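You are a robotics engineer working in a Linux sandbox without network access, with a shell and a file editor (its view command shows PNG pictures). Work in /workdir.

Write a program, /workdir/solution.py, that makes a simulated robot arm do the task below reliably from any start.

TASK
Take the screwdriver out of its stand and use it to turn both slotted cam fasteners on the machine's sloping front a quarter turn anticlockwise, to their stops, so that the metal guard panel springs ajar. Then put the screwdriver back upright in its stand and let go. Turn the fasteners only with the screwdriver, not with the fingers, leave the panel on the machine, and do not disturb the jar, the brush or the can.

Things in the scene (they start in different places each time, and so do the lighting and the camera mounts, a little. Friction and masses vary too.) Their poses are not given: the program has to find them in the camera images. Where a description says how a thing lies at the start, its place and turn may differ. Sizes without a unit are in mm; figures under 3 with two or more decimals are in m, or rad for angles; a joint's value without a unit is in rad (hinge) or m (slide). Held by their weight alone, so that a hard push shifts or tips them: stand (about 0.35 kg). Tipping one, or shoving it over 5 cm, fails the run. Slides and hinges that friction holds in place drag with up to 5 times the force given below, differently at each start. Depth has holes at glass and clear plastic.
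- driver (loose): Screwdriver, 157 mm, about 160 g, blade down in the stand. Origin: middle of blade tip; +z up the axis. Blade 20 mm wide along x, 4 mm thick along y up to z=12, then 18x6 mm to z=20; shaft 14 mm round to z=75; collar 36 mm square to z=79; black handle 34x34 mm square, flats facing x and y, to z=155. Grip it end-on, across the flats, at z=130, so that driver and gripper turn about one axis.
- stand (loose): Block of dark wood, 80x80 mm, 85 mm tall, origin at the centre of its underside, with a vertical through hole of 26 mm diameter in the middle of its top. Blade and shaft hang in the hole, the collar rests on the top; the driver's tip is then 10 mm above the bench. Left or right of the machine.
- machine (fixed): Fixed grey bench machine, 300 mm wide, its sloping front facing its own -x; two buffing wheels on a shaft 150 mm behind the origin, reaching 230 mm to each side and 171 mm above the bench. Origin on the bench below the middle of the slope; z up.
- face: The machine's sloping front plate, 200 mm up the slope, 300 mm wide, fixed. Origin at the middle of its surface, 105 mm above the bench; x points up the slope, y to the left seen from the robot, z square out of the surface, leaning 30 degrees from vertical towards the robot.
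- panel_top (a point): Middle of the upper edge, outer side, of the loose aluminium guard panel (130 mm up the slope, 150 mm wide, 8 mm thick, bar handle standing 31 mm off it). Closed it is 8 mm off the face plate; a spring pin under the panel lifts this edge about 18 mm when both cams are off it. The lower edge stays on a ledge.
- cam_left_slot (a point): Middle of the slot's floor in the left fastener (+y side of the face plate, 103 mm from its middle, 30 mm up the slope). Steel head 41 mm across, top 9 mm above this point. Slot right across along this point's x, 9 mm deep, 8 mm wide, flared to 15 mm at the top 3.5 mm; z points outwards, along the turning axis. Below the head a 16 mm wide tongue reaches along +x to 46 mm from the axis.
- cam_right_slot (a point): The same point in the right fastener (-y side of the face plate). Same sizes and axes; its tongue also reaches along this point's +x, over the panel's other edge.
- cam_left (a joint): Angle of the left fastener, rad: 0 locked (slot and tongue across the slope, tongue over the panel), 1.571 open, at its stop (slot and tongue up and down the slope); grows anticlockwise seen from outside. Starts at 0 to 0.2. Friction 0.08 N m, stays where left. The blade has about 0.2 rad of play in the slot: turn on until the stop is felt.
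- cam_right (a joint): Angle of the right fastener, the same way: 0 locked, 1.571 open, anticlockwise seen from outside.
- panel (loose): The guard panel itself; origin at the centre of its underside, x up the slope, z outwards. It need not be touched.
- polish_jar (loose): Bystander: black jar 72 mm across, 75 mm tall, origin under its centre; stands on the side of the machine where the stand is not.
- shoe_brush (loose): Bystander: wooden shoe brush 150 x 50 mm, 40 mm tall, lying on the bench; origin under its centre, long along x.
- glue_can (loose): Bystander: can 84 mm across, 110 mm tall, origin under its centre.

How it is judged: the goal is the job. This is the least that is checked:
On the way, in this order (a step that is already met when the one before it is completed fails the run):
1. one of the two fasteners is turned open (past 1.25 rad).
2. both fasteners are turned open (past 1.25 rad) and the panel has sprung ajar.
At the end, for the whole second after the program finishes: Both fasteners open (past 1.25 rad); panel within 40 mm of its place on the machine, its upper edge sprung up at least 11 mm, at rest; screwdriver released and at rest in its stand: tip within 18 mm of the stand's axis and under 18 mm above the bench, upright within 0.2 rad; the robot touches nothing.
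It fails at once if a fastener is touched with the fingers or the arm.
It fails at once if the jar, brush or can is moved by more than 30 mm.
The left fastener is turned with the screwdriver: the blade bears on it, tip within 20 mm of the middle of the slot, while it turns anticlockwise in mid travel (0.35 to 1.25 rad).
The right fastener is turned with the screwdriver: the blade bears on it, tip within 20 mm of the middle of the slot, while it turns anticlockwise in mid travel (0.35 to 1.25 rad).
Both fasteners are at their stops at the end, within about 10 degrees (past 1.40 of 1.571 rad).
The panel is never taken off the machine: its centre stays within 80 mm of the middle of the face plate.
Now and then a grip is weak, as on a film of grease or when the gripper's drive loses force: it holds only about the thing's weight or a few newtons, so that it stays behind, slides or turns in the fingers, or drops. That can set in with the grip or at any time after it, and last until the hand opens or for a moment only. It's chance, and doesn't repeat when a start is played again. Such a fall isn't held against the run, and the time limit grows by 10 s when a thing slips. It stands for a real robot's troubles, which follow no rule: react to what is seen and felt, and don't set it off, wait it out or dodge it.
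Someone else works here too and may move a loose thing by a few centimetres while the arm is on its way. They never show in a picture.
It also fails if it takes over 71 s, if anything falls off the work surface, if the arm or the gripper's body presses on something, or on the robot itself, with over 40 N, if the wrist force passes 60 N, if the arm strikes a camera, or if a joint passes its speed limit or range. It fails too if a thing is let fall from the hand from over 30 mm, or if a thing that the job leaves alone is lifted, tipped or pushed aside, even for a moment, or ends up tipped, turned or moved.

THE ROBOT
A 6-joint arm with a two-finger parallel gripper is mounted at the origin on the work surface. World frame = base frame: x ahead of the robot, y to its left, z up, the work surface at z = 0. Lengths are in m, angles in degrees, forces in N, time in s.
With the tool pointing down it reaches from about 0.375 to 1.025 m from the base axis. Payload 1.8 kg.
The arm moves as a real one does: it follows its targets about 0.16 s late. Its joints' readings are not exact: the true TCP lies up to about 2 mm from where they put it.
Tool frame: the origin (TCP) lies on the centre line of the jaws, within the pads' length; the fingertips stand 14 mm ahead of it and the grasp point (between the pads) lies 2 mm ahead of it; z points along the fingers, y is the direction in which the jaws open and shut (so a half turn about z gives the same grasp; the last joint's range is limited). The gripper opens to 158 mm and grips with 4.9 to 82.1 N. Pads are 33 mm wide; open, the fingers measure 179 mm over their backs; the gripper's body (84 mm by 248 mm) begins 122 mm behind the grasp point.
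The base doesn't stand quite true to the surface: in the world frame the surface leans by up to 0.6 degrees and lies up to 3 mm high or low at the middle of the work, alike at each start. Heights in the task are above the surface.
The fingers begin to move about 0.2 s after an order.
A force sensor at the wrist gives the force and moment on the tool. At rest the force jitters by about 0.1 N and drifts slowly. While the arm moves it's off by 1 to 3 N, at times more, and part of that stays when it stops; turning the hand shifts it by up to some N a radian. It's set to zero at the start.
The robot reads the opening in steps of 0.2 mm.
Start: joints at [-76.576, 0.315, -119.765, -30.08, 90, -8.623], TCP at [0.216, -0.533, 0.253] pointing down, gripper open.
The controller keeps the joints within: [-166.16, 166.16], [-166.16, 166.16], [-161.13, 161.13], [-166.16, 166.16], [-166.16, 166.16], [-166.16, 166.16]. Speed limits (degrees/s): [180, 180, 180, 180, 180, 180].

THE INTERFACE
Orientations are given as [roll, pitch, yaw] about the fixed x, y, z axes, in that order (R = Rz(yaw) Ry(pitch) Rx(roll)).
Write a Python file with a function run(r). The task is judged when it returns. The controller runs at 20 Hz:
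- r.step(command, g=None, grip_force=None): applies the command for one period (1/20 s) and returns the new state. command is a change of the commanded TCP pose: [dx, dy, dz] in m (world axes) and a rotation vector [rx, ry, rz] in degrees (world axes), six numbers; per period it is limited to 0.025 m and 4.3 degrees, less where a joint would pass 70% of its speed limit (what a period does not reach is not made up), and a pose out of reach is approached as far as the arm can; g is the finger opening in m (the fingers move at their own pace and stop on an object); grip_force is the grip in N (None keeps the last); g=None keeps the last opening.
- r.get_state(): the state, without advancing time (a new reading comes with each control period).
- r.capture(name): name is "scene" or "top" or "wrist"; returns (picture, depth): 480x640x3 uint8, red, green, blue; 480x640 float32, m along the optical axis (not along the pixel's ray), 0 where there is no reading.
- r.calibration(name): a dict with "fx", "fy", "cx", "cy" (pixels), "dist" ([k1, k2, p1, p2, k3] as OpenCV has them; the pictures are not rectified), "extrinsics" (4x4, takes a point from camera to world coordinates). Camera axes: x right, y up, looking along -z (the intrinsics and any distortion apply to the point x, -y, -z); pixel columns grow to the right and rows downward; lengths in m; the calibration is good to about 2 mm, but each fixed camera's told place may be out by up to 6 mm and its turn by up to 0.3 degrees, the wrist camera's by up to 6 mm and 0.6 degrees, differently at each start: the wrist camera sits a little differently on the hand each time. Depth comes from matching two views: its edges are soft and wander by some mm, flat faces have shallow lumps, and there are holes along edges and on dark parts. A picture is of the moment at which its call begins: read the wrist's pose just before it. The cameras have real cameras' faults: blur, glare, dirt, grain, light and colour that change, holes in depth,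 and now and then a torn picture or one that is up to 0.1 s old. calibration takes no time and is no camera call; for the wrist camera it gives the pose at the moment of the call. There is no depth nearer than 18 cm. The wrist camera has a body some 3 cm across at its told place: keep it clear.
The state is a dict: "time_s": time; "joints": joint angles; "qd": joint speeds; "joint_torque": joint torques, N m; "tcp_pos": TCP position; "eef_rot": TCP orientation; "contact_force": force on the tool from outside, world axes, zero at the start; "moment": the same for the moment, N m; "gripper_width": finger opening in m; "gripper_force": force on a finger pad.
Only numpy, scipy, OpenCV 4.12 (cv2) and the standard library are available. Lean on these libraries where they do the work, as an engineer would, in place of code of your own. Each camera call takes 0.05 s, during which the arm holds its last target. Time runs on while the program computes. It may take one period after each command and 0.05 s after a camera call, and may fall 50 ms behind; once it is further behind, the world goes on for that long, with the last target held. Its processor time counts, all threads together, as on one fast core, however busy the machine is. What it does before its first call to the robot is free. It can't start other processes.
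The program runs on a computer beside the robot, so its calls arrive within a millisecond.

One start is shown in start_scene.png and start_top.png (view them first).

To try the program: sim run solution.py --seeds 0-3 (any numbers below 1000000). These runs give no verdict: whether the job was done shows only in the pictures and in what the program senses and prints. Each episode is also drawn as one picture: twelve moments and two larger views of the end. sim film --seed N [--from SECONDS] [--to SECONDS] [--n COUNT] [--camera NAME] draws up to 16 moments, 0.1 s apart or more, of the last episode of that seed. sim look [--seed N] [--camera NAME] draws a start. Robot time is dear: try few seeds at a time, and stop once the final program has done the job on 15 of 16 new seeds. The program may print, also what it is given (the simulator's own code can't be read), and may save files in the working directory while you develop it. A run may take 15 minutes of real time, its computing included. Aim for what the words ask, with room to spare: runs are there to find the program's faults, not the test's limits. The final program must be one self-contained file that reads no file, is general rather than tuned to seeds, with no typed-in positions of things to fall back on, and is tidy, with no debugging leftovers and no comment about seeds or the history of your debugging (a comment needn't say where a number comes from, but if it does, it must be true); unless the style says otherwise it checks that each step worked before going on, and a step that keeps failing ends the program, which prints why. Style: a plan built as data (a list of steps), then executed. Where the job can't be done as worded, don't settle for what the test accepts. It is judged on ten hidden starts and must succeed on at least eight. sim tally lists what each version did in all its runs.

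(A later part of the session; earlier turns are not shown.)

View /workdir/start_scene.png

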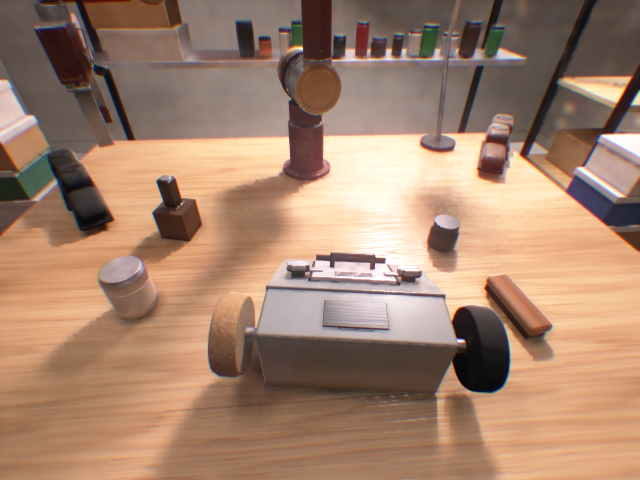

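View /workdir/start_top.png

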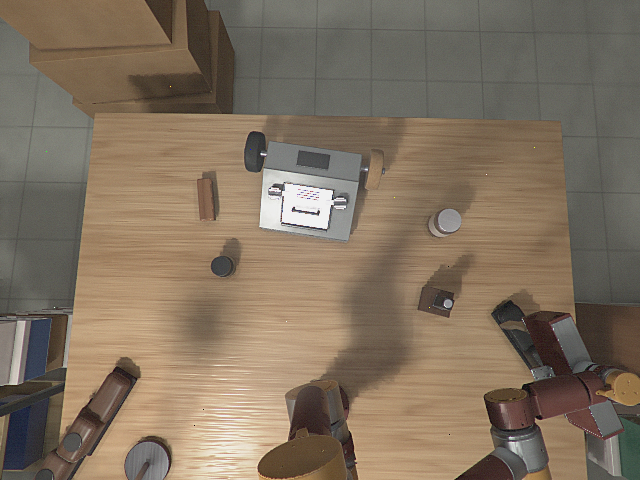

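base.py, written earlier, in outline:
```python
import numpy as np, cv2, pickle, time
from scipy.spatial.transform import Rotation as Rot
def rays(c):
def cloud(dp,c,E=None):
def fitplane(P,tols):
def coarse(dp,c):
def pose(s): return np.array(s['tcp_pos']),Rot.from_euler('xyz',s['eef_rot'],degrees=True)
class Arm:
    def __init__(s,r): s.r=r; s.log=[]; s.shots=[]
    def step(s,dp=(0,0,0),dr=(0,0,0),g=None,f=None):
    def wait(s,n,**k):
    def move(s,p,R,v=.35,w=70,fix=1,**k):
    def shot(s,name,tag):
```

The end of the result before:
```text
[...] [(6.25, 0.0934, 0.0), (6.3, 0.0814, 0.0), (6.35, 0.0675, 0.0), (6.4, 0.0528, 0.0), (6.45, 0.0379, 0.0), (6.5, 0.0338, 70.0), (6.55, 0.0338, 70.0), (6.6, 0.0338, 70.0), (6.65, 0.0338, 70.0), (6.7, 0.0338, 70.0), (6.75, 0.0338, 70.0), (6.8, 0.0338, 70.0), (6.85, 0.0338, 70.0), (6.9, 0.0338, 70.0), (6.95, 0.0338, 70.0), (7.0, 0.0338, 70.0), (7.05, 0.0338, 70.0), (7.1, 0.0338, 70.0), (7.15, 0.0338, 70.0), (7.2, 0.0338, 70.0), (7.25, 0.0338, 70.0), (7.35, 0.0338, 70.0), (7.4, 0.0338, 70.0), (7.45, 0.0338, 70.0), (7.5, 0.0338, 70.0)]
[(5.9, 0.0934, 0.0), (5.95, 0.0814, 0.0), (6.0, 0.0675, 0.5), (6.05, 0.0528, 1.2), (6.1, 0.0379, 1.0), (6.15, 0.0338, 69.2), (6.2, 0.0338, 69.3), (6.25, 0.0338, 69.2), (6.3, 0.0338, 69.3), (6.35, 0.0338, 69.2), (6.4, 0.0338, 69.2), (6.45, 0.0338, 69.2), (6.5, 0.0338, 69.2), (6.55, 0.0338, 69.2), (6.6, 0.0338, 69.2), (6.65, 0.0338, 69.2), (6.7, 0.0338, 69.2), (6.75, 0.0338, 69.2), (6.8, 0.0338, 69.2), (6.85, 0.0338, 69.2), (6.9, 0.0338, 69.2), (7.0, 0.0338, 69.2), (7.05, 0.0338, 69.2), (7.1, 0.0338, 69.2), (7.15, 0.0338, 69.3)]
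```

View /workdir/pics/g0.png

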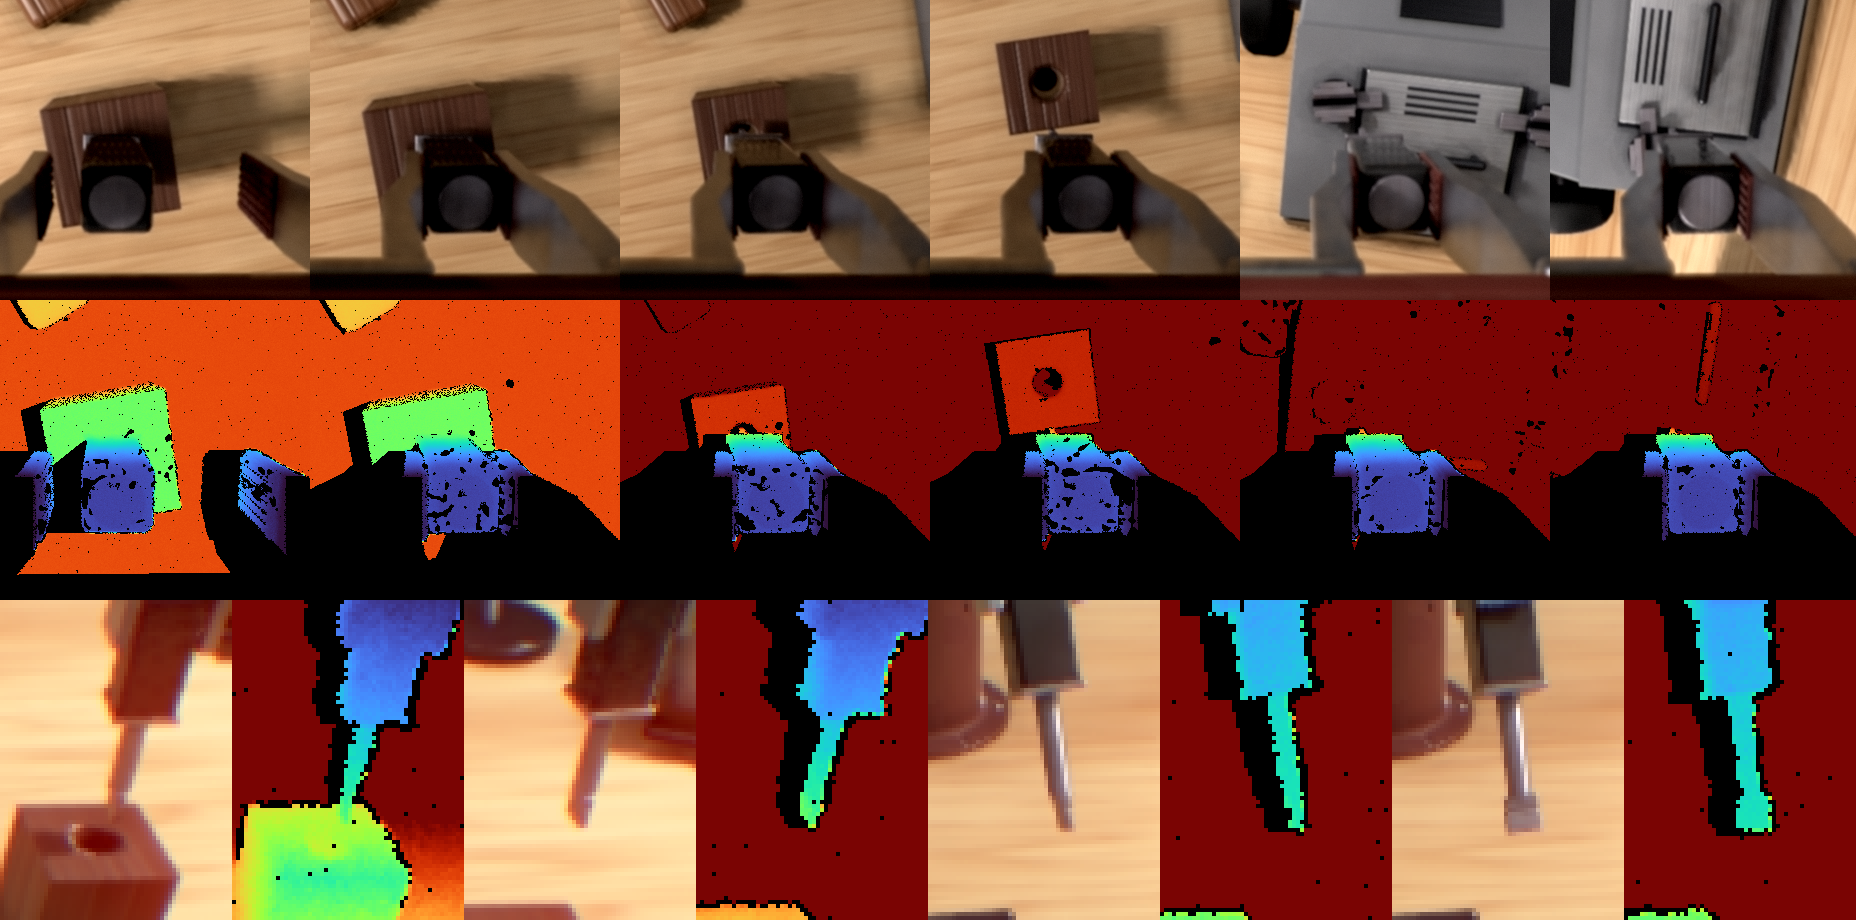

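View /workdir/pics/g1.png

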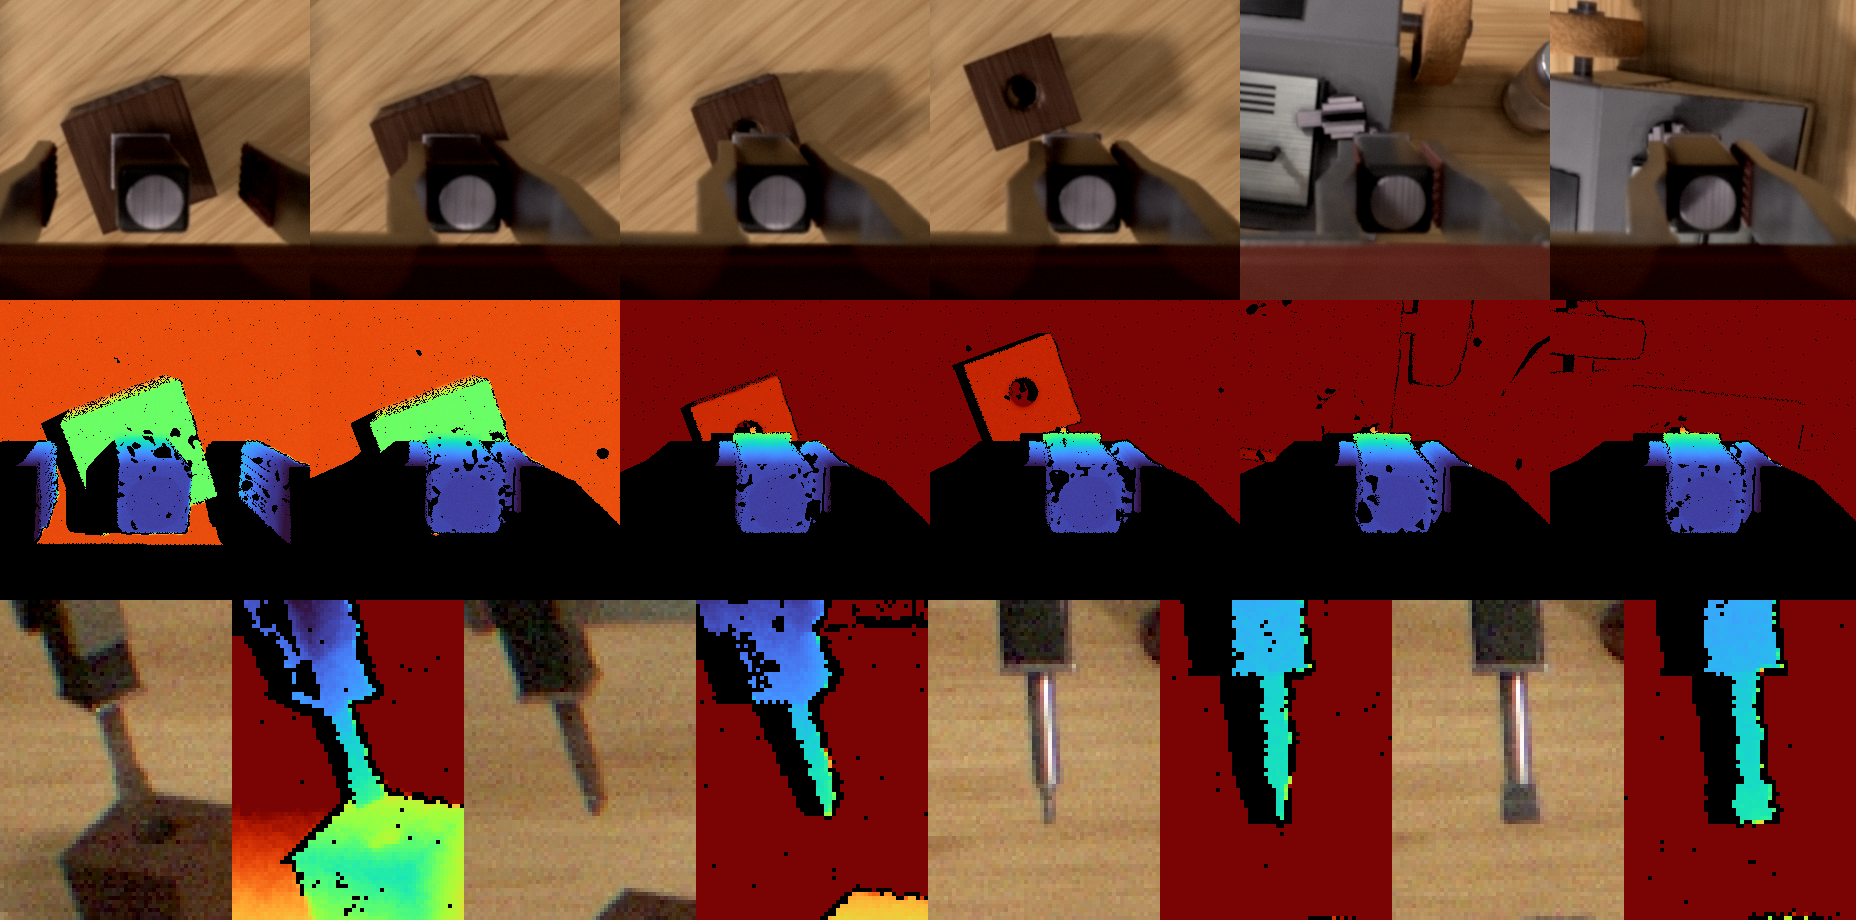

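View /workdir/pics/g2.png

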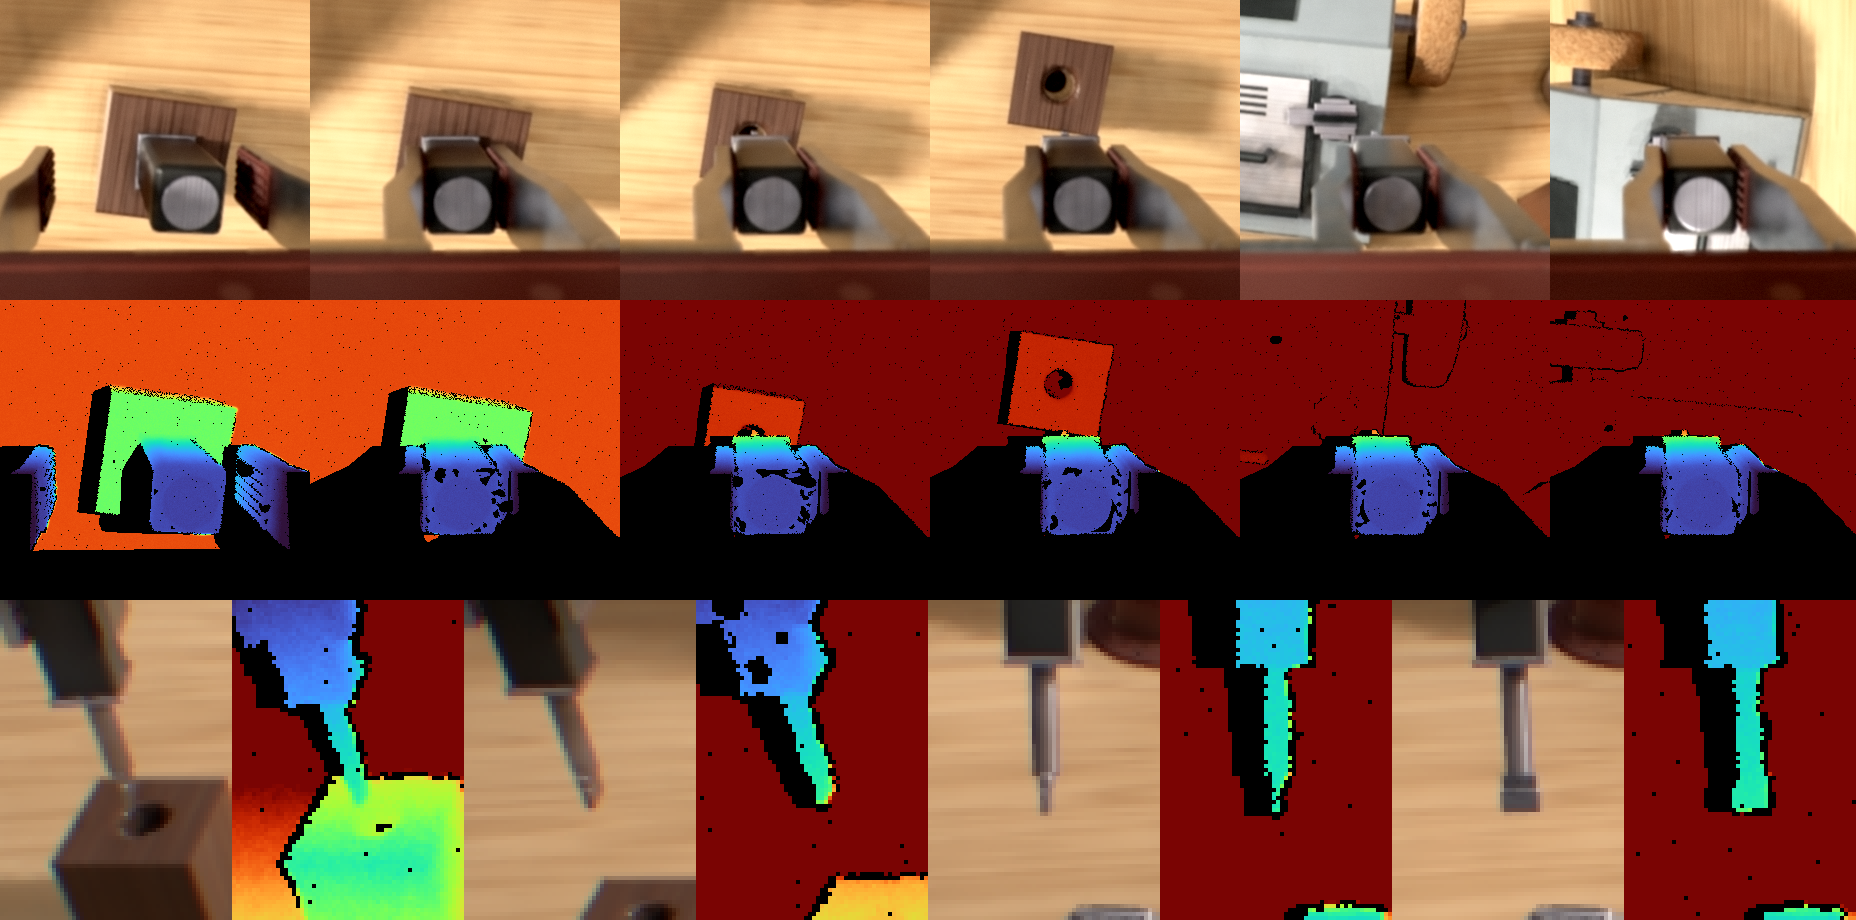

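```bash
cd /workdir; cat > solution.py <<'E'
"""Open the guard panel's two cam fasteners with the screwdriver, then put it back.

Poses are 4x4 matrices; lengths are in m, angles in rad. The job is PLAN, at the end.
"""
from collections import namedtuple

import cv2
import numpy as np
from scipy.optimize import least_squares
from scipy.spatial.transform import Rotation
from scipy.special import expit

DT = 0.05
DEG = np.pi / 180

# Arm. The link lengths are fitted to the robot's own joint and TCP readings.
SHOULDER_HEIGHT, UPPER_ARM, FOREARM = 0.3041, 0.4517, 0.423
WRIST_LINK, WRIST_SIDE, TOOL_LENGTH = 0.2, 0.0862, 0.2913
JOINT_RANGE = np.array([164, 164, 160, 164, 164, 164]) * DEG
JOINT_SPEED, TURN_SPEED = 110 * DEG, 82 * DEG
FREE_SPEED, CARRY_SPEED = 0.45, 0.35
OPENING, GRIP_FORCE, BUMP_FORCE = 0.158, 75.0, 20.0

# Things.
DRIVER_LENGTH, HANDLE_WIDTH, TCP_TO_TIP = 0.157, 0.034, 0.132
STAND_WIDTH, STAND_HEIGHT, TIP_REST = 0.080, 0.085, 0.010
SLOPE, FACE_HEIGHT = 30 * DEG, 0.105
CAM_X, CAM_Y, HEAD_RADIUS, SLOT_DEPTH = 0.030, 0.103, 0.0205, 0.009
HEAD_HEIGHT = 0.025          # top of a head above the face plate, measured in the depth images
STOP_ANGLE, BLADE_PLAY, OPEN_ANGLE = 90 * DEG, 0.2, 1.47
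PANEL_CLOSED, PANEL_AJAR = 0.008, 0.011
SIDE_NAME = {1: "left", -1: "right"}

CARRY_HEIGHT = 0.18          # of the tip above the bench
HOVER = 0.05                 # of the tip above a slot's floor


class Failed(Exception):
    """A step did not work; it may be tried again."""


class Slipped(Failed):
    """The screwdriver is no longer held as it was gripped."""


# ---------------------------------------------------------------- geometry

def shift(x=0.0, y=0.0, z=0.0):
    T = np.eye(4)
    T[:3, 3] = x, y, z
    return T


def turn(x=0.0, y=0.0, z=0.0):
    T = np.eye(4)
    T[:3, :3] = Rotation.from_rotvec([x, y, z]).as_matrix()
    return T


def frame(origin, z_axis, x_hint):
    z = z_axis / np.linalg.norm(z_axis)
    x = x_hint - z * (z @ x_hint)
    x = x / np.linalg.norm(x)
    T = shift(*origin)
    T[:3, :3] = np.column_stack([x, np.cross(z, x), z])
    return T


def apply(T, points):
    return points @ T[:3, :3].T + T[:3, 3]


def local(T, points):
    return (points - T[:3, 3]) @ T[:3, :3]


def difference(A, B):
    """Translation and rotation vector, in world axes, that take pose A to pose B."""
    return B[:3, 3] - A[:3, 3], Rotation.from_matrix(B[:3, :3] @ A[:3, :3].T).as_rotvec()


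def between(A, B, fractions):
    move, spin = difference(A, B)
    poses = np.tile(np.eye(4), (len(fractions), 1, 1))
    poses[:, :3, 3] = A[:3, 3] + np.outer(fractions, move)
    poses[:, :3, :3] = Rotation.from_rotvec(np.outer(fractions, spin)).as_matrix() @ A[:3, :3]
    return poses


def wrap(angle, period, middle=0.0):
    return (angle - middle + period / 2) % period + middle - period / 2


def length(vector):
    return float(np.linalg.norm(vector))


inv = np.linalg.inv
FLIP = turn(x=np.pi)
END_ON_GRIP = shift(z=TCP_TO_TIP) @ FLIP      # the driver in the tool frame


def joints_for(T):
    """Joint angles for a tool pose, elbow up as at the start; NaN if out of reach."""
    wrist = T[:3, 3] - TOOL_LENGTH * T[:3, 2]
    with np.errstate(invalid="ignore"):
        q1 = np.arctan2(wrist[1], wrist[0]) - np.arcsin(WRIST_SIDE / length(wrist[:2]))
        back = np.array([[np.cos(q1), np.sin(q1), 0], [-np.sin(q1), np.cos(q1), 0], [0, 0, 1]])
        wrist, x, z = back @ wrist, back @ T[:3, 0], back @ T[:3, 2]
        lean = wrap(np.arctan2(-z[2], z[0]), 2 * np.pi, np.pi / 2)
        link = np.array([np.sin(lean), 0, np.cos(lean)])
        out, _, up = wrist - WRIST_LINK * link - [0, 0, SHOULDER_HEIGHT]
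        bend = np.arccos((out ** 2 + up ** 2 - UPPER_ARM ** 2 - FOREARM ** 2)
                         / (2 * UPPER_ARM * FOREARM))
        q2 = np.arctan2(out, up) - np.arctan2(FOREARM * np.sin(bend),
                                              UPPER_ARM + FOREARM * np.cos(bend))
        return np.array([q1, q2, -bend, lean - q2 - bend, np.arccos(-z[1]),
                         np.arctan2(x @ np.cross(z, link), x @ link)])


def reachable(T):
    return bool(np.all(np.abs(joints_for(T)) < JOINT_RANGE))


# ---------------------------------------------------------------- robot

class Arm:
    """Keeps track of the commanded pose and watches the grip and the wrist force."""

    def __init__(self, robot):
        self.robot = robot
        self.state = robot.get_state()
        self.target = self.pose
        self.holding = False

    @property
    def pose(self):
        T = shift(*self.state["tcp_pos"])
        T[:3, :3] = Rotation.from_euler("xyz", self.state["eef_rot"], degrees=True).as_matrix()
        return T

    @property
    def wrench(self):
        return np.r_[self.state["contact_force"], self.state["moment"]]

    @property
    def width(self):
        return self.state["gripper_width"]

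    def step(self, target=None, **gripper):
        target = self.target if target is None else target
        move, spin = difference(self.target, target)
        self.state = self.robot.step(np.r_[move, spin / DEG], **gripper)
        self.target = target
        if self.holding and abs(self.width - HANDLE_WIDTH) > 0.004:
            self.holding = False
            raise Slipped(f"the jaws went to {self.width * 1000:.0f} mm")

    def settle(self, speed=1.0):
        """Wait in free space until the joints are slower than `speed` deg/s."""
        still = 0
        for count in range(30):
            self.step()
            still = still + 1 if np.abs(self.state["qd"]).max() < speed else 0
            if still >= 2 and count >= 3:
                break
        move, spin = difference(self.target, self.pose)
        if length(move) > 0.002 or length(spin) > 0.4 * DEG:
            self.target = self.pose

    def tare(self):
        readings = []
        for _ in range(3):
            self.step()
            readings.append(self.wrench)
        return np.mean(readings, axis=0)

    def path(self, goal, speed):
        """One pose per period along the straight line to `goal`, within the speed limits."""
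        knots = np.linspace(0, 1, 17)
        joints = np.array([joints_for(T) for T in between(self.target, goal, knots)])
        travel = np.abs(np.diff(joints, axis=0)).max(axis=1)
        if not (np.all(np.abs(joints[1:]) < JOINT_RANGE) and travel.max() < np.pi / 2):
            raise Failed("the way leads out of the arm's reach")
        move, spin = map(length, difference(self.target, goal))
        even = max(move / speed, spin / TURN_SPEED, 1e-6) / len(travel)
        clock = np.r_[0, np.cumsum(np.maximum(travel / JOINT_SPEED, even))]
        ramp = min(0.35, np.sqrt(0.35 * clock[-1]))
        rate = np.convolve(np.ones(int(np.ceil(max(clock[-1], ramp) / DT))),
                           np.ones(int(np.ceil(ramp / DT))))
        progress = np.cumsum(rate) / rate.sum()
        return between(self.target, goal, np.interp(progress * clock[-1], clock, knots))

    def move(self, goal, speed=None, settle=True, limit=BUMP_FORCE):
        """Straight move; backs off and fails if it meets something."""
        speed = speed or (CARRY_SPEED if self.holding else FREE_SPEED)
        done = [self.target]
        for T in self.path(goal, speed):
            self.step(T)
            done.append(T)
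            if length(self.wrench[:3]) > limit:
                for earlier in done[-2:-9:-1]:
                    self.step(earlier)
                raise Failed("the hand met something on its way")
        if settle:
            self.settle()

    def fingers(self, opening):
        """Open or close, and wait until the fingers have stopped."""
        self.holding = False
        self.step(g=opening, grip_force=GRIP_FORCE)
        for count in range(30):
            before = self.width
            self.step()
            if count >= 5 and abs(self.width - before) < 0.0003:
                break


class Cameras:
    """Depth pictures as points in the world frame."""

    def __init__(self, arm):
        self.arm = arm
        self.mount_error = np.eye(4)      # of the wrist camera, in the tool frame
        self.rays = {}
        pixels = np.dstack(np.meshgrid(np.arange(640.0), np.arange(480.0))).reshape(-1, 1, 2)
        for name in ("top", "scene", "wrist"):
            c = arm.robot.calibration(name)
            K = np.array([[c["fx"], 0, c["cx"]], [0, c["fy"], c["cy"]], [0, 0, 1]])
            x, y = cv2.undistortPoints(pixels, K, np.asarray(c["dist"])).reshape(-1, 2).T
            self.rays[name] = np.column_stack([x, -y, -np.ones_like(x)])

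    def place(self, name):
        return np.asarray(self.arm.robot.calibration(name)["extrinsics"])

    def points(self, name):
        self.arm.state = self.arm.robot.get_state()
        camera = self.place(name)
        if name == "wrist":
            camera = self.arm.pose @ self.mount_error @ inv(self.arm.pose) @ camera
        depth = self.arm.robot.capture(name)[1].ravel()
        seen = depth > 0
        return apply(camera, self.rays[name][seen] * depth[seen, None])


# ---------------------------------------------------------------- perception

def thin(points, count):
    return points[::max(1, len(points) // count)]


def fit_plane(points, tolerances):
    """Centre and upward normal, trimming to each tolerance in turn."""
    kept = points
    for tolerance in tolerances:
        if len(kept) < 200:
            raise Failed("too little of a flat surface is in view")
        centre = kept.mean(axis=0)
        normal = np.linalg.eigh(np.cov(kept.T))[1][:, 0]
        kept = points[np.abs((points - centre) @ normal) < tolerance]
    return centre, normal * np.sign(normal[2])


def blobs(points, cell, opening=1, closing=3):
    """Points grouped by their connected footprints in x, y, largest group first."""
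    if len(points) == 0:
        return []
    index = ((points[:, :2] - points[:, :2].min(axis=0)) / cell).astype(int) + opening + closing
    grid = np.zeros(index.max(axis=0) + opening + closing + 1, np.uint8)
    grid[tuple(index.T)] = 1
    grid = cv2.morphologyEx(grid, cv2.MORPH_CLOSE, np.ones((closing, closing), np.uint8))
    disc = cv2.getStructuringElement(cv2.MORPH_ELLIPSE, (opening, opening))
    count, labels = cv2.connectedComponents(cv2.morphologyEx(grid, cv2.MORPH_OPEN, disc))
    labels = labels[tuple(index.T)]
    return sorted((points[labels == k] for k in range(1, count)), key=len, reverse=True)


def rectangle(points):
    """Centre, sorted side lengths and turn (modulo a quarter) of the outline in x, y."""
    centre, sides, angle = cv2.minAreaRect(points[:, :2].astype(np.float32) * 1000)
    return np.array(centre) / 1000, np.sort(sides) / 1000, wrap(angle * DEG, np.pi / 2)


def find_bench(points):
    ahead = points[(np.abs(points[:, 2]) < 0.025) & (points[:, 0] > 0.2)]
    centre, normal = fit_plane(thin(ahead, 8000), (0.01, 0.006, 0.006))
    return frame([0, 0, centre @ normal / normal[2]], normal, np.array([1.0, 0, 0]))


def find_machine(points, bench):
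    """Rough pose of the face plate, from the machine's outline seen from above."""
    p = local(bench, points)
    p = p[(p[:, 2] > 0.045) & (p[:, 2] < 0.19) & (p[:, 0] > 0.2) & (np.abs(p[:, :2]).max(1) < 1.1)]
    for body in blobs(p, 0.005, opening=25):
        centre, sides, yaw = rectangle(body)
        if 0.22 < sides[0] and sides[1] < 0.40:
            machine = shift(*centre) @ turn(z=yaw)
            x, _, z = local(machine, body).T
            on_slope = (z > 0.065) & (z < 0.14)
            middle = np.percentile((x - (z - FACE_HEIGHT) / np.tan(SLOPE))[on_slope], 65)
            return bench @ machine @ shift(middle, 0, FACE_HEIGHT) @ turn(y=-SLOPE)
    raise Failed("the machine is not in view")


def find_stand_roughly(points, bench):
    """Foot of a stand-sized block that carries the handle, seen from above."""
    p = local(bench, points)
    p = p[(p[:, 2] > 0.07) & (p[:, 2] < 0.19) & (p[:, 0] > 0.15) & (np.abs(p[:, :2]).max(1) < 1.1)]
    block = p[np.abs(p[:, 2] - STAND_HEIGHT) < 0.01]
    best, most = None, 40
    for top in blobs(p[p[:, 2] > 0.145], 0.005):
        centre, sides, _ = rectangle(top)
        if len(top) > 25 and sides[1] < 0.065:
            support = np.sum(np.linalg.norm(block[:, :2] - centre, axis=1) < 0.05)
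            if support > most:
                best, most = centre, support
    if best is None:
        raise Failed("no screwdriver in a stand is in view")
    return bench @ shift(*best)


def find_square(points, near, height, width, band):
    """Pose of the level square top of the given width, `height` above the pose `near`."""
    p = local(near, points)
    p = p[(np.hypot(p[:, 0], p[:, 1]) < 0.11 + width / 2) & (np.abs(p[:, 2] - height) < 0.012)]
    for blob in blobs(p, 0.002, opening=3):
        if len(blob) < 300:
            break
        top = np.median(blob[:, 2])
        flat = blobs(blob[np.abs(blob[:, 2] - top) < band], 0.0015, opening=3)
        if flat:
            centre, sides, yaw = rectangle(flat[0])
            if np.abs(sides - width).max() < 0.005:
                return near @ shift(*centre, top) @ turn(z=yaw)
    return None


def find_face_plane(points, face):
    """`face` moved onto the bare part of the plate."""
    x, y, z = local(face, points).T
    bare = ((np.abs(x) < 0.09) & (np.abs(y) < 0.14) & (np.abs(z) < 0.02)
            & ((np.abs(y) > 0.09) | (x > 0.078)) & (np.hypot(x - CAM_X, np.abs(y) - CAM_Y) > 0.035))
    centre, normal = fit_plane(thin(points[bare], 6000), (0.006, 0.003, 0.002, 0.002))
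    origin = face[:3, 3] - normal * ((face[:3, 3] - centre) @ normal)
    return frame(origin, normal, face[:3, 0])


def find_slot(points, face, side):
    """Middle of a slot's floor (axes of the face, turned so that x lies across) and its angle."""
    guess = face @ shift(CAM_X, side * CAM_Y, HEAD_HEIGHT)
    p = local(guess, points[np.abs(points - guess[:3, 3]).max(axis=1) < 0.06])
    p = p[p[:, 2] < 0.012]
    head = p[p[:, 2] > -0.005]
    centre = np.zeros(2)
    for radius in (0.028, 0.026, 0.024, 0.022, 0.022):
        inside = head[np.linalg.norm(head[:, :2] - centre, axis=1) < radius]
        if len(inside) < 300:
            raise Failed(f"the {SIDE_NAME[side]} fastener is not in view")
        centre = inside[:, :2].mean(axis=0)
    top = np.percentile(inside[:, 2], 60)
    p = thin(p[np.linalg.norm(p[:, :2] - centre, axis=1) < HEAD_RADIUS + 0.005], 3000)
    level = np.clip(1 + (p[:, 2] - top) / SLOT_DEPTH, 0, 1)

    def misfit(v):
        x, y = p[:, 0] - v[0] / 1000, p[:, 1] - v[1] / 1000
        across = np.abs(x * np.cos(v[2]) + y * np.sin(v[2]))
        wall = 0.6 * expit((across - 0.004) / 0.0005) + 0.4 * expit((across - 0.006) / 0.001)
        return wall * expit((HEAD_RADIUS - np.hypot(x, y)) / 0.0007) - level

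    start = min(([*(centre * 1000), a] for a in np.arange(0, np.pi, 10 * DEG)),
                key=lambda v: np.abs(misfit(v)).sum())
    fit = least_squares(misfit, start, loss="soft_l1", f_scale=0.3, xtol=1e-4, max_nfev=20)
    if np.abs(fit.fun).mean() > 0.2:
        raise Failed(f"the {SIDE_NAME[side]} fastener is not seen clearly")
    slot = guess @ shift(*(fit.x[:2] / 1000), top - SLOT_DEPTH) @ turn(z=np.pi / 2)
    return slot, wrap(fit.x[2], np.pi, np.pi / 4)


def calibrate(views):
    """The wrist camera's mount error and the face's pose from views at different hand turns.

    A view is (tool pose, face normal, {side: slot position}), as seen without correction.
    """
    _, normal, slots = views[-1]
    first = frame((slots[1] + slots[-1]) / 2, normal, np.cross(slots[1] - slots[-1], normal))
    first = first @ shift(-CAM_X, 0, SLOT_DEPTH - HEAD_HEIGHT)

    def unpack(v):
        return shift(*v[:2]) @ turn(*v[2:5]), first @ shift(*v[5:8]) @ turn(*v[8:])

    def misfit(v):
        error, face = unpack(v)
        terms = [v[:2] / 0.008, v[2:5] / (0.5 * DEG)]
        for tool, normal, slots in views:
            fix = tool @ error @ inv(tool)
            terms.append((fix[:3, :3] @ normal - face[:3, 2]) / (0.15 * DEG))
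            for side, seen in slots.items():
                place = [CAM_X, side * CAM_Y, HEAD_HEIGHT - SLOT_DEPTH]
                terms.append((local(face, apply(fix, seen)) - place) / 0.0005)
        return np.concatenate(terms)

    fit = least_squares(misfit, np.zeros(11), method="lm")
    if np.abs(fit.fun).max() > 6:
        raise Failed("the views of the face plate disagree")
    return unpack(fit.x)


def box_distance(p, half_width, low, high):
    d = np.abs(p - [0, 0, (low + high) / 2]) - [half_width, half_width, (high - low) / 2]
    return np.linalg.norm(np.maximum(d, 0), axis=1) + np.minimum(d.max(axis=1), 0)


def rod_distance(p, radius, low, high):
    d = np.column_stack([np.hypot(p[:, 0], p[:, 1]) - radius,
                         np.abs(p[:, 2] - (low + high) / 2) - (high - low) / 2])
    return np.linalg.norm(np.maximum(d, 0), axis=1) + np.minimum(d.max(axis=1), 0)


def driver_distance(p):
    """Signed distance from the screwdriver, in its frame; the blade counts as shaft."""
    return np.min([box_distance(p, HANDLE_WIDTH / 2, 0.079, 0.155),
                   box_distance(p, 0.018, 0.075, 0.079),
                   rod_distance(p, 0.014, 0.150, DRIVER_LENGTH),
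                   rod_distance(p, 0.007, 0.0, 0.076)], axis=0)


def fit_driver(points, pose_of, start):
    """Fit the parameters (mm or degrees) of `pose_of`; gives the pose and its share of points."""
    def misfit(v):
        return driver_distance(local(pose_of(v), points)) * 1000

    fit = least_squares(misfit, start, loss="cauchy", xtol=1e-3, ftol=1e-4, max_nfev=25)
    return pose_of(fit.x), np.mean(np.abs(fit.fun) < 2)


def find_grip(points, tool, expected):
    """The screwdriver's pose in the tool frame, or None if it is not between the pads."""
    p = local(tool, points)
    p = p[(np.abs(p[:, 1]) < 0.011) & (np.hypot(p[:, 0], p[:, 2]) < 0.07)]
    if len(p) < 200:
        return None

    def pose_of(v):
        return turn(y=v[2] * DEG) @ shift(v[0] / 1000, 0, v[1] / 1000) @ expected

    p = thin(p, 700)
    grip, share = fit_driver(p, pose_of, [0, 0, 0])
    if share < 0.8:
        starts = [[0, slide, tilt] for slide in range(-30, 31, 10) for tilt in range(-60, 61, 10)]
        starts.sort(key=lambda v: np.abs(driver_distance(local(pose_of(v), p))).mean())
        grip, share = max((fit_driver(p, pose_of, v) for v in starts[:3]), key=lambda f: f[1])
    return grip if share > 0.6 else None


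def blade_breadth(points, driver, eye):
    """Apparent width of the blade as a share of the shaft's, seen from `eye`; None if unseen."""
    p = local(frame(driver[:3, 3], driver[:3, 2], eye - driver[:3, 3]), points)
    p = p[(np.hypot(p[:, 0], p[:, 1]) < 0.024) & (p[:, 2] > -0.015) & (p[:, 2] < 0.065)]
    if len(p) < 80:
        return None
    rise = p[:, 2] - np.percentile(p[:, 2], 1)
    blade, shaft = p[rise < 0.011], p[(rise > 0.028) & (rise < 0.05)]
    if len(blade) < 5 or len(shaft) < 25:
        return None
    return blade[:, 1].std() / shaft[:, 1].std()


# ---------------------------------------------------------------- the job's steps

class Job:
    """What is known of the scene, and the steps that act on it."""

    def __init__(self, robot):
        self.arm = Arm(robot)
        self.cameras = Cameras(self.arm)
        self.bench = self.face = self.stand = None
        self.grip = None              # the handle in the tool frame, while it is held
        self.blade_turn = 0.0         # of the blade from the handle frame's x: 0 or a quarter

    def say(self, text):
        print(f"{self.arm.state['time_s']:5.1f} s  {text}")

    def move_driver(self, pose, **how):
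        self.arm.move(pose @ inv(self.grip), **how)

    def survey(self):
        points = self.cameras.points("top")
        self.bench = find_bench(points)
        self.face = find_machine(points, self.bench)
        self.stand = find_stand_roughly(points, self.bench)

    def rise(self, height):
        """Bring the TCP straight up to at least `height`."""
        lack = height - self.arm.target[2, 3]
        if lack > 0.005:
            self.arm.move(shift(z=lack) @ self.arm.target, settle=False)

    def measure_face(self):
        """Look at the face plate with the hand turned two ways, which calibrates the camera."""
        views = []
        self.rise(0.25)
        for roll in (-70 * DEG, 25 * DEG):
            look = self.face @ shift(CAM_X, 0, 0.19) @ turn(z=roll) @ shift(x=0.025) @ FLIP
            self.arm.move(look)
            points = self.cameras.points("wrist")
            face = find_face_plane(points, self.face)
            slots = {side: find_slot(points, face, side)[0][:3, 3] for side in SIDE_NAME}
            views.append((self.arm.pose, face[:3, 2], slots))
        self.cameras.mount_error, self.face = calibrate(views)

    def see_handle(self):
        """The screwdriver's pose in its stand, turned as near to the hand's turn as it can be."""
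        points, tool = self.cameras.points("wrist"), self.arm.pose
        p = local(tool, points)
        fingers = (np.abs(p[:, 1]) > self.arm.width / 2 - 0.008) & (p[:, 2] < 0.025)
        top = find_square(points[~fingers], self.stand, TIP_REST + DRIVER_LENGTH - 0.001,
                          HANDLE_WIDTH, 0.005)
        if top is None:
            return None
        self.stand = top @ shift(z=0.001 - DRIVER_LENGTH - TIP_REST)
        ahead = top[:3, :3].T @ (tool[:3, 0] + self.bench[:3, 0])
        quarter = np.round(np.arctan2(ahead[1], ahead[0]) / (np.pi / 2)) * np.pi / 2
        return self.stand @ shift(z=TIP_REST) @ turn(z=quarter)

    def take_driver(self):
        arm = self.arm
        arm.step(g=OPENING)
        self.rise(0.24)
        arm.move(frame(self.stand[:3, 3], self.bench[:3, 2], self.bench[:3, 0]) @ shift(z=0.24) @ FLIP)
        driver = self.see_handle()
        if driver is None:
            raise Failed("the handle is not in view above the stand")
        arm.move(driver @ shift(z=0.055) @ inv(END_ON_GRIP), settle=False)
        for _ in range(3):
            arm.move(driver @ inv(END_ON_GRIP), speed=0.15, limit=10)
            driver = self.see_handle()
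            if driver is None:
                raise Failed("the handle is not between the fingers")
            move, spin = difference(arm.pose, driver @ inv(END_ON_GRIP))
            if length(move) < 0.0025 and length(spin) < 5 * DEG:
                break
        else:
            raise Failed("the hand does not line up with the handle")
        arm.fingers(0.0)
        self.grip, arm.holding = END_ON_GRIP, True
        self.check_grip()
        self.move_driver(arm.target @ self.grip @ shift(z=0.05), speed=0.2)
        self.check_grip()
        self.move_driver(arm.target @ self.grip @ shift(z=CARRY_HEIGHT - TIP_REST - 0.05),
                         settle=False)

    def check_grip(self, points=None):
        """Measure where the screwdriver is in the hand; fails if it has moved there."""
        points = self.cameras.points("wrist") if points is None else points
        grip = find_grip(points, self.arm.pose, self.grip)
        if grip is None:
            raise Slipped("the screwdriver is not seen in the hand")
        move, spin = difference(self.grip, grip)
        self.grip = grip
        if length(move) > 0.005 or length(spin) > 2.5 * DEG:
            raise Slipped(f"the tip has moved by {length(move) * 1000:.0f} mm in the hand")

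    def in_slot(self, slot, angle, height):
        """Tool pose with the blade at the fastener angle `angle`, `height` above the floor."""
        return slot @ shift(z=height) @ turn(z=angle - np.pi + self.blade_turn) @ inv(self.grip)

    def look_at_slot(self, side, slot, angle):
        """Hover beside the slot, so that the handle does not hide it, and measure it."""
        self.arm.move(self.in_slot(slot, angle, HOVER) @ shift(x=-0.032))
        points = self.cameras.points("wrist")
        self.check_grip(points)
        return find_slot(points, self.face, side)

    def check_blade(self):
        """The square handle hides which way the blade lies: the scene camera sees it."""
        eye = self.cameras.place("scene")[:3, 3]
        blade = self.arm.pose @ self.grip @ turn(z=-self.blade_turn)
        x, y, _ = np.abs(local(blade, eye))
        if min(x, y) < 0.6 * max(x, y):
            breadth = blade_breadth(self.cameras.points("scene"), blade, eye)
            if breadth is not None and (breadth > 1) != (y > x):
                self.blade_turn = np.pi / 2 - self.blade_turn

    def open_fastener(self, which):
        near = 1 if local(self.face, self.stand[:3, 3])[1] > 0 else -1
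        side = near if which == "near" else -near
        slot = self.face @ shift(CAM_X, side * CAM_Y, HEAD_HEIGHT - SLOT_DEPTH) @ turn(z=np.pi / 2)
        slot, angle = self.look_at_slot(side, slot, 0.1)
        if angle > OPEN_ANGLE:
            return
        self.check_blade()
        self.arm.move(self.in_slot(slot, angle, HOVER - 0.015), settle=False)
        self.arm.move(self.in_slot(slot, angle, SLOT_DEPTH + 0.005), speed=0.15, limit=10)
        try:
            zero = self.arm.tare()
            offset = self.insert_blade(slot, angle, zero)
            self.turn_to_stop(slot, angle, offset, zero)
        finally:
            self.withdraw(slot)
        _, angle = self.look_at_slot(side, slot, STOP_ANGLE)
        self.say(f"the {SIDE_NAME[side]} fastener is at {angle:.2f} rad")
        if angle < OPEN_ANGLE:
            raise Failed("the fastener is short of its stop")

    def load_on(self, pose, zero):
        """Force on the tool in the axes of `pose`, and the moment about its z axis."""
        load = self.arm.wrench - zero
        return load[:3] @ pose[:3, :3], load[3:] @ pose[:3, 2]

    def tip_in(self, pose):
        return local(pose, (self.arm.pose @ self.grip)[:3, 3])

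    def insert_blade(self, slot, angle, zero):
        """Lower the blade to the slot's floor, yielding sideways; gives the tip's offset there."""
        offset = np.array([0, 0, SLOT_DEPTH + 0.005])
        for _ in range(60):
            force, _ = self.load_on(slot, zero)
            offset[:2] += give_way(force[:2])
            height = self.tip_in(slot)[2]
            if force[2] > 3 and height < 0.003:
                offset[2] += 0.0015
                return offset
            if force[2] > 12 or offset[2] < -0.006:
                break
            if force[2] < 6:
                offset[2] -= 0.0008 if offset[2] > 0.003 else 0.0004
            self.arm.step(self.in_slot(slot @ shift(*offset), angle, 0))
        raise Failed(f"the blade did not seat: it is {height * 1000:.1f} mm above the slot's floor")

    def turn_to_stop(self, slot, angle, offset, zero):
        """Turn anticlockwise, yielding to forces on the tip, until the stop is felt."""
        expected = STOP_ANGLE + BLADE_PLAY
        rate, drag = 0.0, []
        while True:
            force, moment = self.load_on(slot, zero)
            if length(force) > 30:
                raise Failed("the blade jammed in the slot")
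            if angle < expected - 8 * DEG:
                drag.append(-moment)
            elif -moment > np.median(drag[-12:] or [0.4]) + 0.3:
                break
            if -moment > 1.2 or angle > expected + 14 * DEG:
                break
            offset[:2] += give_way(force[:2])
            offset[2] += max(0.0, give_way(force[2:])[0])
            rate = min(rate + 6 * DEG, 50 * DEG, max(12 * DEG, 3 * (expected - angle)))
            angle += rate * DT
            self.arm.step(self.in_slot(slot @ shift(*offset), angle, 0))
        for _ in range(5):
            angle -= 2 * DEG
            self.arm.step(self.in_slot(slot @ shift(*offset), angle, 0))

    def withdraw(self, slot):
        lack = HOVER - local(slot, (self.arm.target @ self.grip)[:3, 3])[2]
        self.arm.move(shift(*(slot[:3, 2] * lack)) @ self.arm.target, speed=0.12, settle=False,
                      limit=45)

    def check_panel(self):
        x, y, z = local(self.face, self.cameras.points("wrist")).T
        edge = z[(np.abs(x - 0.052) < 0.006) & (np.abs(y) < 0.065) & (np.abs(z) < 0.04)]
        if len(edge) < 50:
            raise Failed("the panel's upper edge is not in view")
        lift = np.median(edge) - PANEL_CLOSED
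        self.say(f"the panel has sprung up by {lift * 1000:.0f} mm near its upper edge")
        if lift < PANEL_AJAR:
            raise Failed("the panel has not sprung ajar")

    def stow_driver(self):
        arm = self.arm
        upright = frame(self.stand[:3, 3], self.bench[:3, 2], self.bench[:3, 0])
        self.move_driver(upright @ shift(-0.06, 0, CARRY_HEIGHT), settle=False)
        self.move_driver(upright @ shift(-0.06, 0, CARRY_HEIGHT - 0.04))
        points = self.cameras.points("wrist")
        self.check_grip(points)
        top = find_square(points, self.stand, STAND_HEIGHT, STAND_WIDTH, 0.003)
        if top is None:
            raise Failed("the stand is not in view")
        hole = frame(top[:3, 3], self.bench[:3, 2], self.bench[:3, 0])
        self.stand = hole @ shift(z=-STAND_HEIGHT)
        self.move_driver(hole @ shift(z=0.008))
        zero = arm.tare()
        seat, height = TIP_REST - STAND_HEIGHT, 0.008
        while height > seat - 0.006 and self.load_on(hole, zero)[0][2] < 4:
            height -= 0.003 if seat + 0.008 < height < -0.008 else 0.0008
            arm.step(hole @ shift(z=height) @ inv(self.grip))
        if self.tip_in(hole)[2] > seat + 0.006:
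            self.move_driver(hole @ shift(z=0.04), limit=45)
            raise Failed("the blade did not go down the hole")
        arm.step(hole @ shift(z=height + 0.002) @ inv(self.grip))
        arm.fingers(OPENING)
        self.grip = None
        self.rise(0.24)
        arm.settle()
        if self.see_handle() is None:
            raise Failed("the screwdriver does not stand in the stand")


def give_way(force):
    """How far to yield in one period to a force, ignoring the sensor's own errors."""
    excess = max(0.0, length(force) - 2.0)
    return force / max(length(force), 1e-9) * min(excess * 3e-5, 0.0005)


# ---------------------------------------------------------------- the plan

Step = namedtuple("Step", "name action arguments tries", defaults=((), 3))

PLAN = [
    Step("find the machine and the stand", Job.survey),
    Step("measure the face plate", Job.measure_face),
    Step("take the screwdriver", Job.take_driver),
    Step("open the near fastener", Job.open_fastener, ("near",)),
    Step("open the far fastener", Job.open_fastener, ("far",)),
    Step("check the panel", Job.check_panel),
    Step("put the screwdriver back", Job.stow_driver),
]


def run(r):
    job = Job(r)
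    for step in PLAN:
        for _ in range(step.tries):
            job.say(step.name)
            try:
                step.action(job, *step.arguments)
                break
            except Failed as why:
                job.say(f"failed: {why}")
        else:
            job.say(f"giving up: could not {step.name}")
            return
    job.say("done")
E
cat > t4.py <<'E'
import pickle,glob,time,numpy as np
from solution import *
import base
np.set_printoptions(precision=4,suppress=True,linewidth=200)
def pts(s):
    return base.cloud(s[3],s[4])[s[3]>0].astype(float)
def tp(st):
    T=shift(*st['tcp_pos']);T[:3,:3]=base.pose(st)[1].as_matrix();return T
for f in sorted(glob.glob('data/p1_*')):
    S,log,C=pickle.load(open(f,'rb'))
    print(max(abs(joints_for(tp(s))/DEG-s['joints']).max() for _,s in log))
    t=time.time();P=pts(S[0]);b=find_bench(P);F=find_machine(P,b);st=find_stand_roughly(P,b);print('t',time.time()-t,st[:3,3])
    V=[]
    for s in S:
        if 'face' in s[0]:
            P=pts(s);t=time.time();f2=find_face_plane(P,F);sl={}
            for side in(1,-1):
                try: T,a=find_slot(P,f2,side);sl[side]=T[:3,3];print(s[0],side,local(F,T[:3,3]),round(a,3),round(time.time()-t,3))
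                except Failed as e: print(e)
            V.append((tp(s[5]),f2[:3,2],sl))
    for idx in([0,1],[2,1],[0,2,1]):
        try:
            e,F2=calibrate([V[i] for i in idx]);print(idx,e[:3,3]*1e3,difference(np.eye(4),e)[1]/DEG,apply(e,np.array([0,0,.16]))*1e3,difference(F,F2)[0]*1e3,difference(F,F2)[1]/DEG)
        except Failed as x: print(x)
for f in sorted(glob.glob('data/p2_*')):
    S,log,C=pickle.load(open(f,'rb'))
    P=pts(S[0]);b=find_bench(P);st=find_stand_roughly(P,b)
    for s in S[5:]:
        P=pts(s);T=tp(s[5]);t=time.time()
        if s[1]=='wrist':
            g=find_grip(P,T,END_ON_GRIP);print(s[0],difference(END_ON_GRIP,g)[0]*1e3,difference(END_ON_GRIP,g)[1]/DEG,time.time()-t)
            if s[0]=='stand':print(find_square(P,st,.085,.08,.003))
        else: print(s[0],'breadth',blade_breadth(P,T@END_ON_GRIP,s[4]['extrinsics'][:3,3]))
E
python3 t4.py
```

```text
0.006120347946072968
t 0.10466837882995605 [ 0.4367 -0.2631  0.0034]
face-90 1 [0.0276 0.1051 0.0113] 0.132 0.028
face-90 -1 [ 0.027  -0.1011  0.0113] 0.007 0.046
face0 1 [0.0246 0.0995 0.0113] 0.132 0.029
face0 -1 [ 0.0241 -0.1075  0.012 ] 0.009 0.05
face90 1 [0.0307 0.0969 0.0118] 0.131 0.03
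face90 -1 [ 0.0305 -0.11    0.0115] 0.057 0.052
facenear 1 [0.0243 0.0999 0.0113] 0.136 0.031
facenear -1 [ 0.0237 -0.1074  0.0121] 0.016 0.058
[0, 1] [ 4.3623 -1.3409  0.    ] [ 0.209  -0.0158  0.0011] [  4.3181  -1.9244 159.9989] [ 0.7822 -2.545  -4.4879] [ 0.0659 -0.019  -0.1427]
[2, 1] [ 4.305  -1.6409  0.    ] [ 0.2288 -0.0307 -0.0004] [  4.2192  -2.2798 159.9987] [ 0.8269 -2.2291 -4.598 ] [ 0.0534 -0.0213 -0.0799]
[0, 2, 1] [ 4.2741 -1.4522  0.    ] [ 0.2257 -0.0325 -0.0062] [  4.1834  -2.0825 159.9987] [ 0.8932 -2.3868 -4.5019] [ 0.0619 -0.0237 -0.0985]
0.006120412739985426
t 0.0689995288848877 [ 0.4215  0.3388 -0.0003]
face-90 1 [0.0419 0.0943 0.0168] 0.072 0.025
face-90 -1 [ 0.0469 -0.1116  0.0151] 0.066 0.044
face0 1 [0.0344 0.0952 0.0167] 0.074 0.029
face0 -1 [ 0.0394 -0.1105  0.0152] 0.071 0.048
face90 1 [0.0336 0.0881 0.0156] 0.092 0.035
face90 -1 [ 0.0388 -0.1177  0.0151] 0.05 0.053
facenear 1 [0.0343 0.0952 0.0164] 0.092 0.031
facenear -1 [ 0.0393 -0.11    0.015 ] 0.032 0.054
[0, 1] [2.255  4.2017 0.    ] [-0.1716  0.1548  0.0003] [  2.6872   4.6809 159.9987] [ 10.9747 -10.978    4.5393] [-0.4365 -0.2757  1.3384]
[2, 1] [2.3242 4.0509 0.    ] [-0.1249  0.1376 -0.0001] [  2.7085   4.3995 159.9992] [ 10.8855 -10.7303   4.5743] [-0.419  -0.2407  1.3738]
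[0, 2, 1] [2.2514 4.1078 0.    ] [-0.1551  0.1359 -0.0037] [  2.6309   4.5409 159.999 ] [ 10.993  -10.8451   4.5896] [-0.4238 -0.2721  1.3614]
0.006120389443669438
t 0.05817079544067383 [0.5124 0.3459 0.003 ]
face-90 1 [0.0319 0.1053 0.0155] 0.185 0.028
face-90 -1 [ 0.0315 -0.1005  0.0162] 0.141 0.049
face0 1 [0.0284 0.1022 0.0161] 0.201 0.03
face0 -1 [ 0.0278 -0.1036  0.0152] 0.128 0.049
face90 1 [0.0319 0.0992 0.0156] 0.196 0.028
face90 -1 [ 0.0311 -0.107   0.0165] 0.103 0.051
facenear 1 [0.0281 0.102  0.016 ] 0.205 0.03
facenear -1 [ 0.0277 -0.1043  0.0152] 0.127 0.056
[0, 1] [ 3.1178 -1.1442  0.    ] [-0.4425  0.0914 -0.0009] [  3.3732   0.0915 159.995 ] [ 1.1871 -1.1695  0.6228] [-0.169  -0.17   -0.2393]
[2, 1] [ 3.0501 -1.46    0.    ] [-0.4371  0.0837 -0.0011] [  3.2838  -0.2395 159.9952] [ 1.2044 -0.8105  0.5764] [-0.1321 -0.1296 -0.2813]
[0, 2, 1] [ 3.0026 -1.3365  0.    ] [-0.4623  0.0887 -0.0034] [  3.2503  -0.0454 159.9946] [ 1.2689 -0.9918  0.6507] [-0.1591 -0.15   -0.2638]
grip [ 1.5     0.     -0.0574] [ 0.      0.8495 -0.    ] 0.08102226257324219
lift [-0.662   0.     -0.1133] [-0.    -0.099  0.   ] 0.0112762451171875
lift breadth 0.9598526376381356
stand [-0.7777  0.     -0.1151] [ 0.     -0.1874  0.    ] 0.014144182205200195
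[[ 0.9988  0.0496  0.0048  0.4526]
 [-0.0497  0.9988  0.0013  0.337 ]
 [-0.0047 -0.0015  1.      0.0908]
 [ 0.      0.      0.      1.    ]]
show0 breadth 1.1024802332186574
cam0 [-1.1522  0.     -0.1806] [-0.     -0.2837 -0.    ] 0.014250993728637695
cam0 breadth 0.6717470501623657
cam90 [-1.2255  0.     -0.2739] [ 0.     -0.3846 -0.    ] 0.012128353118896484
cam90 breadth 1.5980069654443505
grip [ 2.8238  0.     -0.783 ] [0.    1.193 0.   ] 0.013213396072387695
lift [ 1.3029  0.     -0.7646] [0.     0.5521 0.    ] 0.011284828186035156
lift breadth 1.4260835011690731
stand [ 1.2832  0.     -0.7567] [-0.      0.5402  0.    ] 0.013279438018798828
[[ 0.9446  0.3283  0.0047  0.3836]
 [-0.3283  0.9446 -0.0024 -0.3359]
 [-0.0052  0.0007  1.      0.0844]
 [ 0.      0.      0.      1.    ]]
show0 breadth 0.9016774710775664
cam0 [ 0.9257  0.     -0.777 ] [-0.      0.4027  0.    ] 0.011227607727050781
cam0 breadth 0.2885390759719995
cam90 [ 1.6042  0.     -0.8291] [0.     0.7218 0.    ] 0.012395143508911133
cam90 breadth 1.5742615650342195
grip [0.0033 0.     0.305 ] [-0.      0.5095  0.    ] 0.011710643768310547
lift [-1.8656  0.      0.2242] [-0.     -0.2653  0.    ] 0.01163029670715332
lift breadth 3.292867249204064
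stand [-1.6829  0.      0.1998] [ 0.     -0.2123 -0.    ] 0.014889240264892578
[[ 0.9966  0.0822  0.0063  0.4765]
 [-0.0822  0.9966 -0.0018 -0.3033]
 [-0.0064  0.0012  1.      0.082 ]
 [ 0.      0.      0.      1.    ]]
show0 breadth 0.9670388620037587
cam0 [-2.1577  0.      0.212 ] [ 0.    -0.423 -0.   ] 0.012016773223876953
cam0 breadth 0.2949063105910149
cam90 [-2.3694  0.      0.2694] [ 0.     -0.5299  0.    ] 0.011315107345581055
cam90 breadth 1.5047363604487847
```

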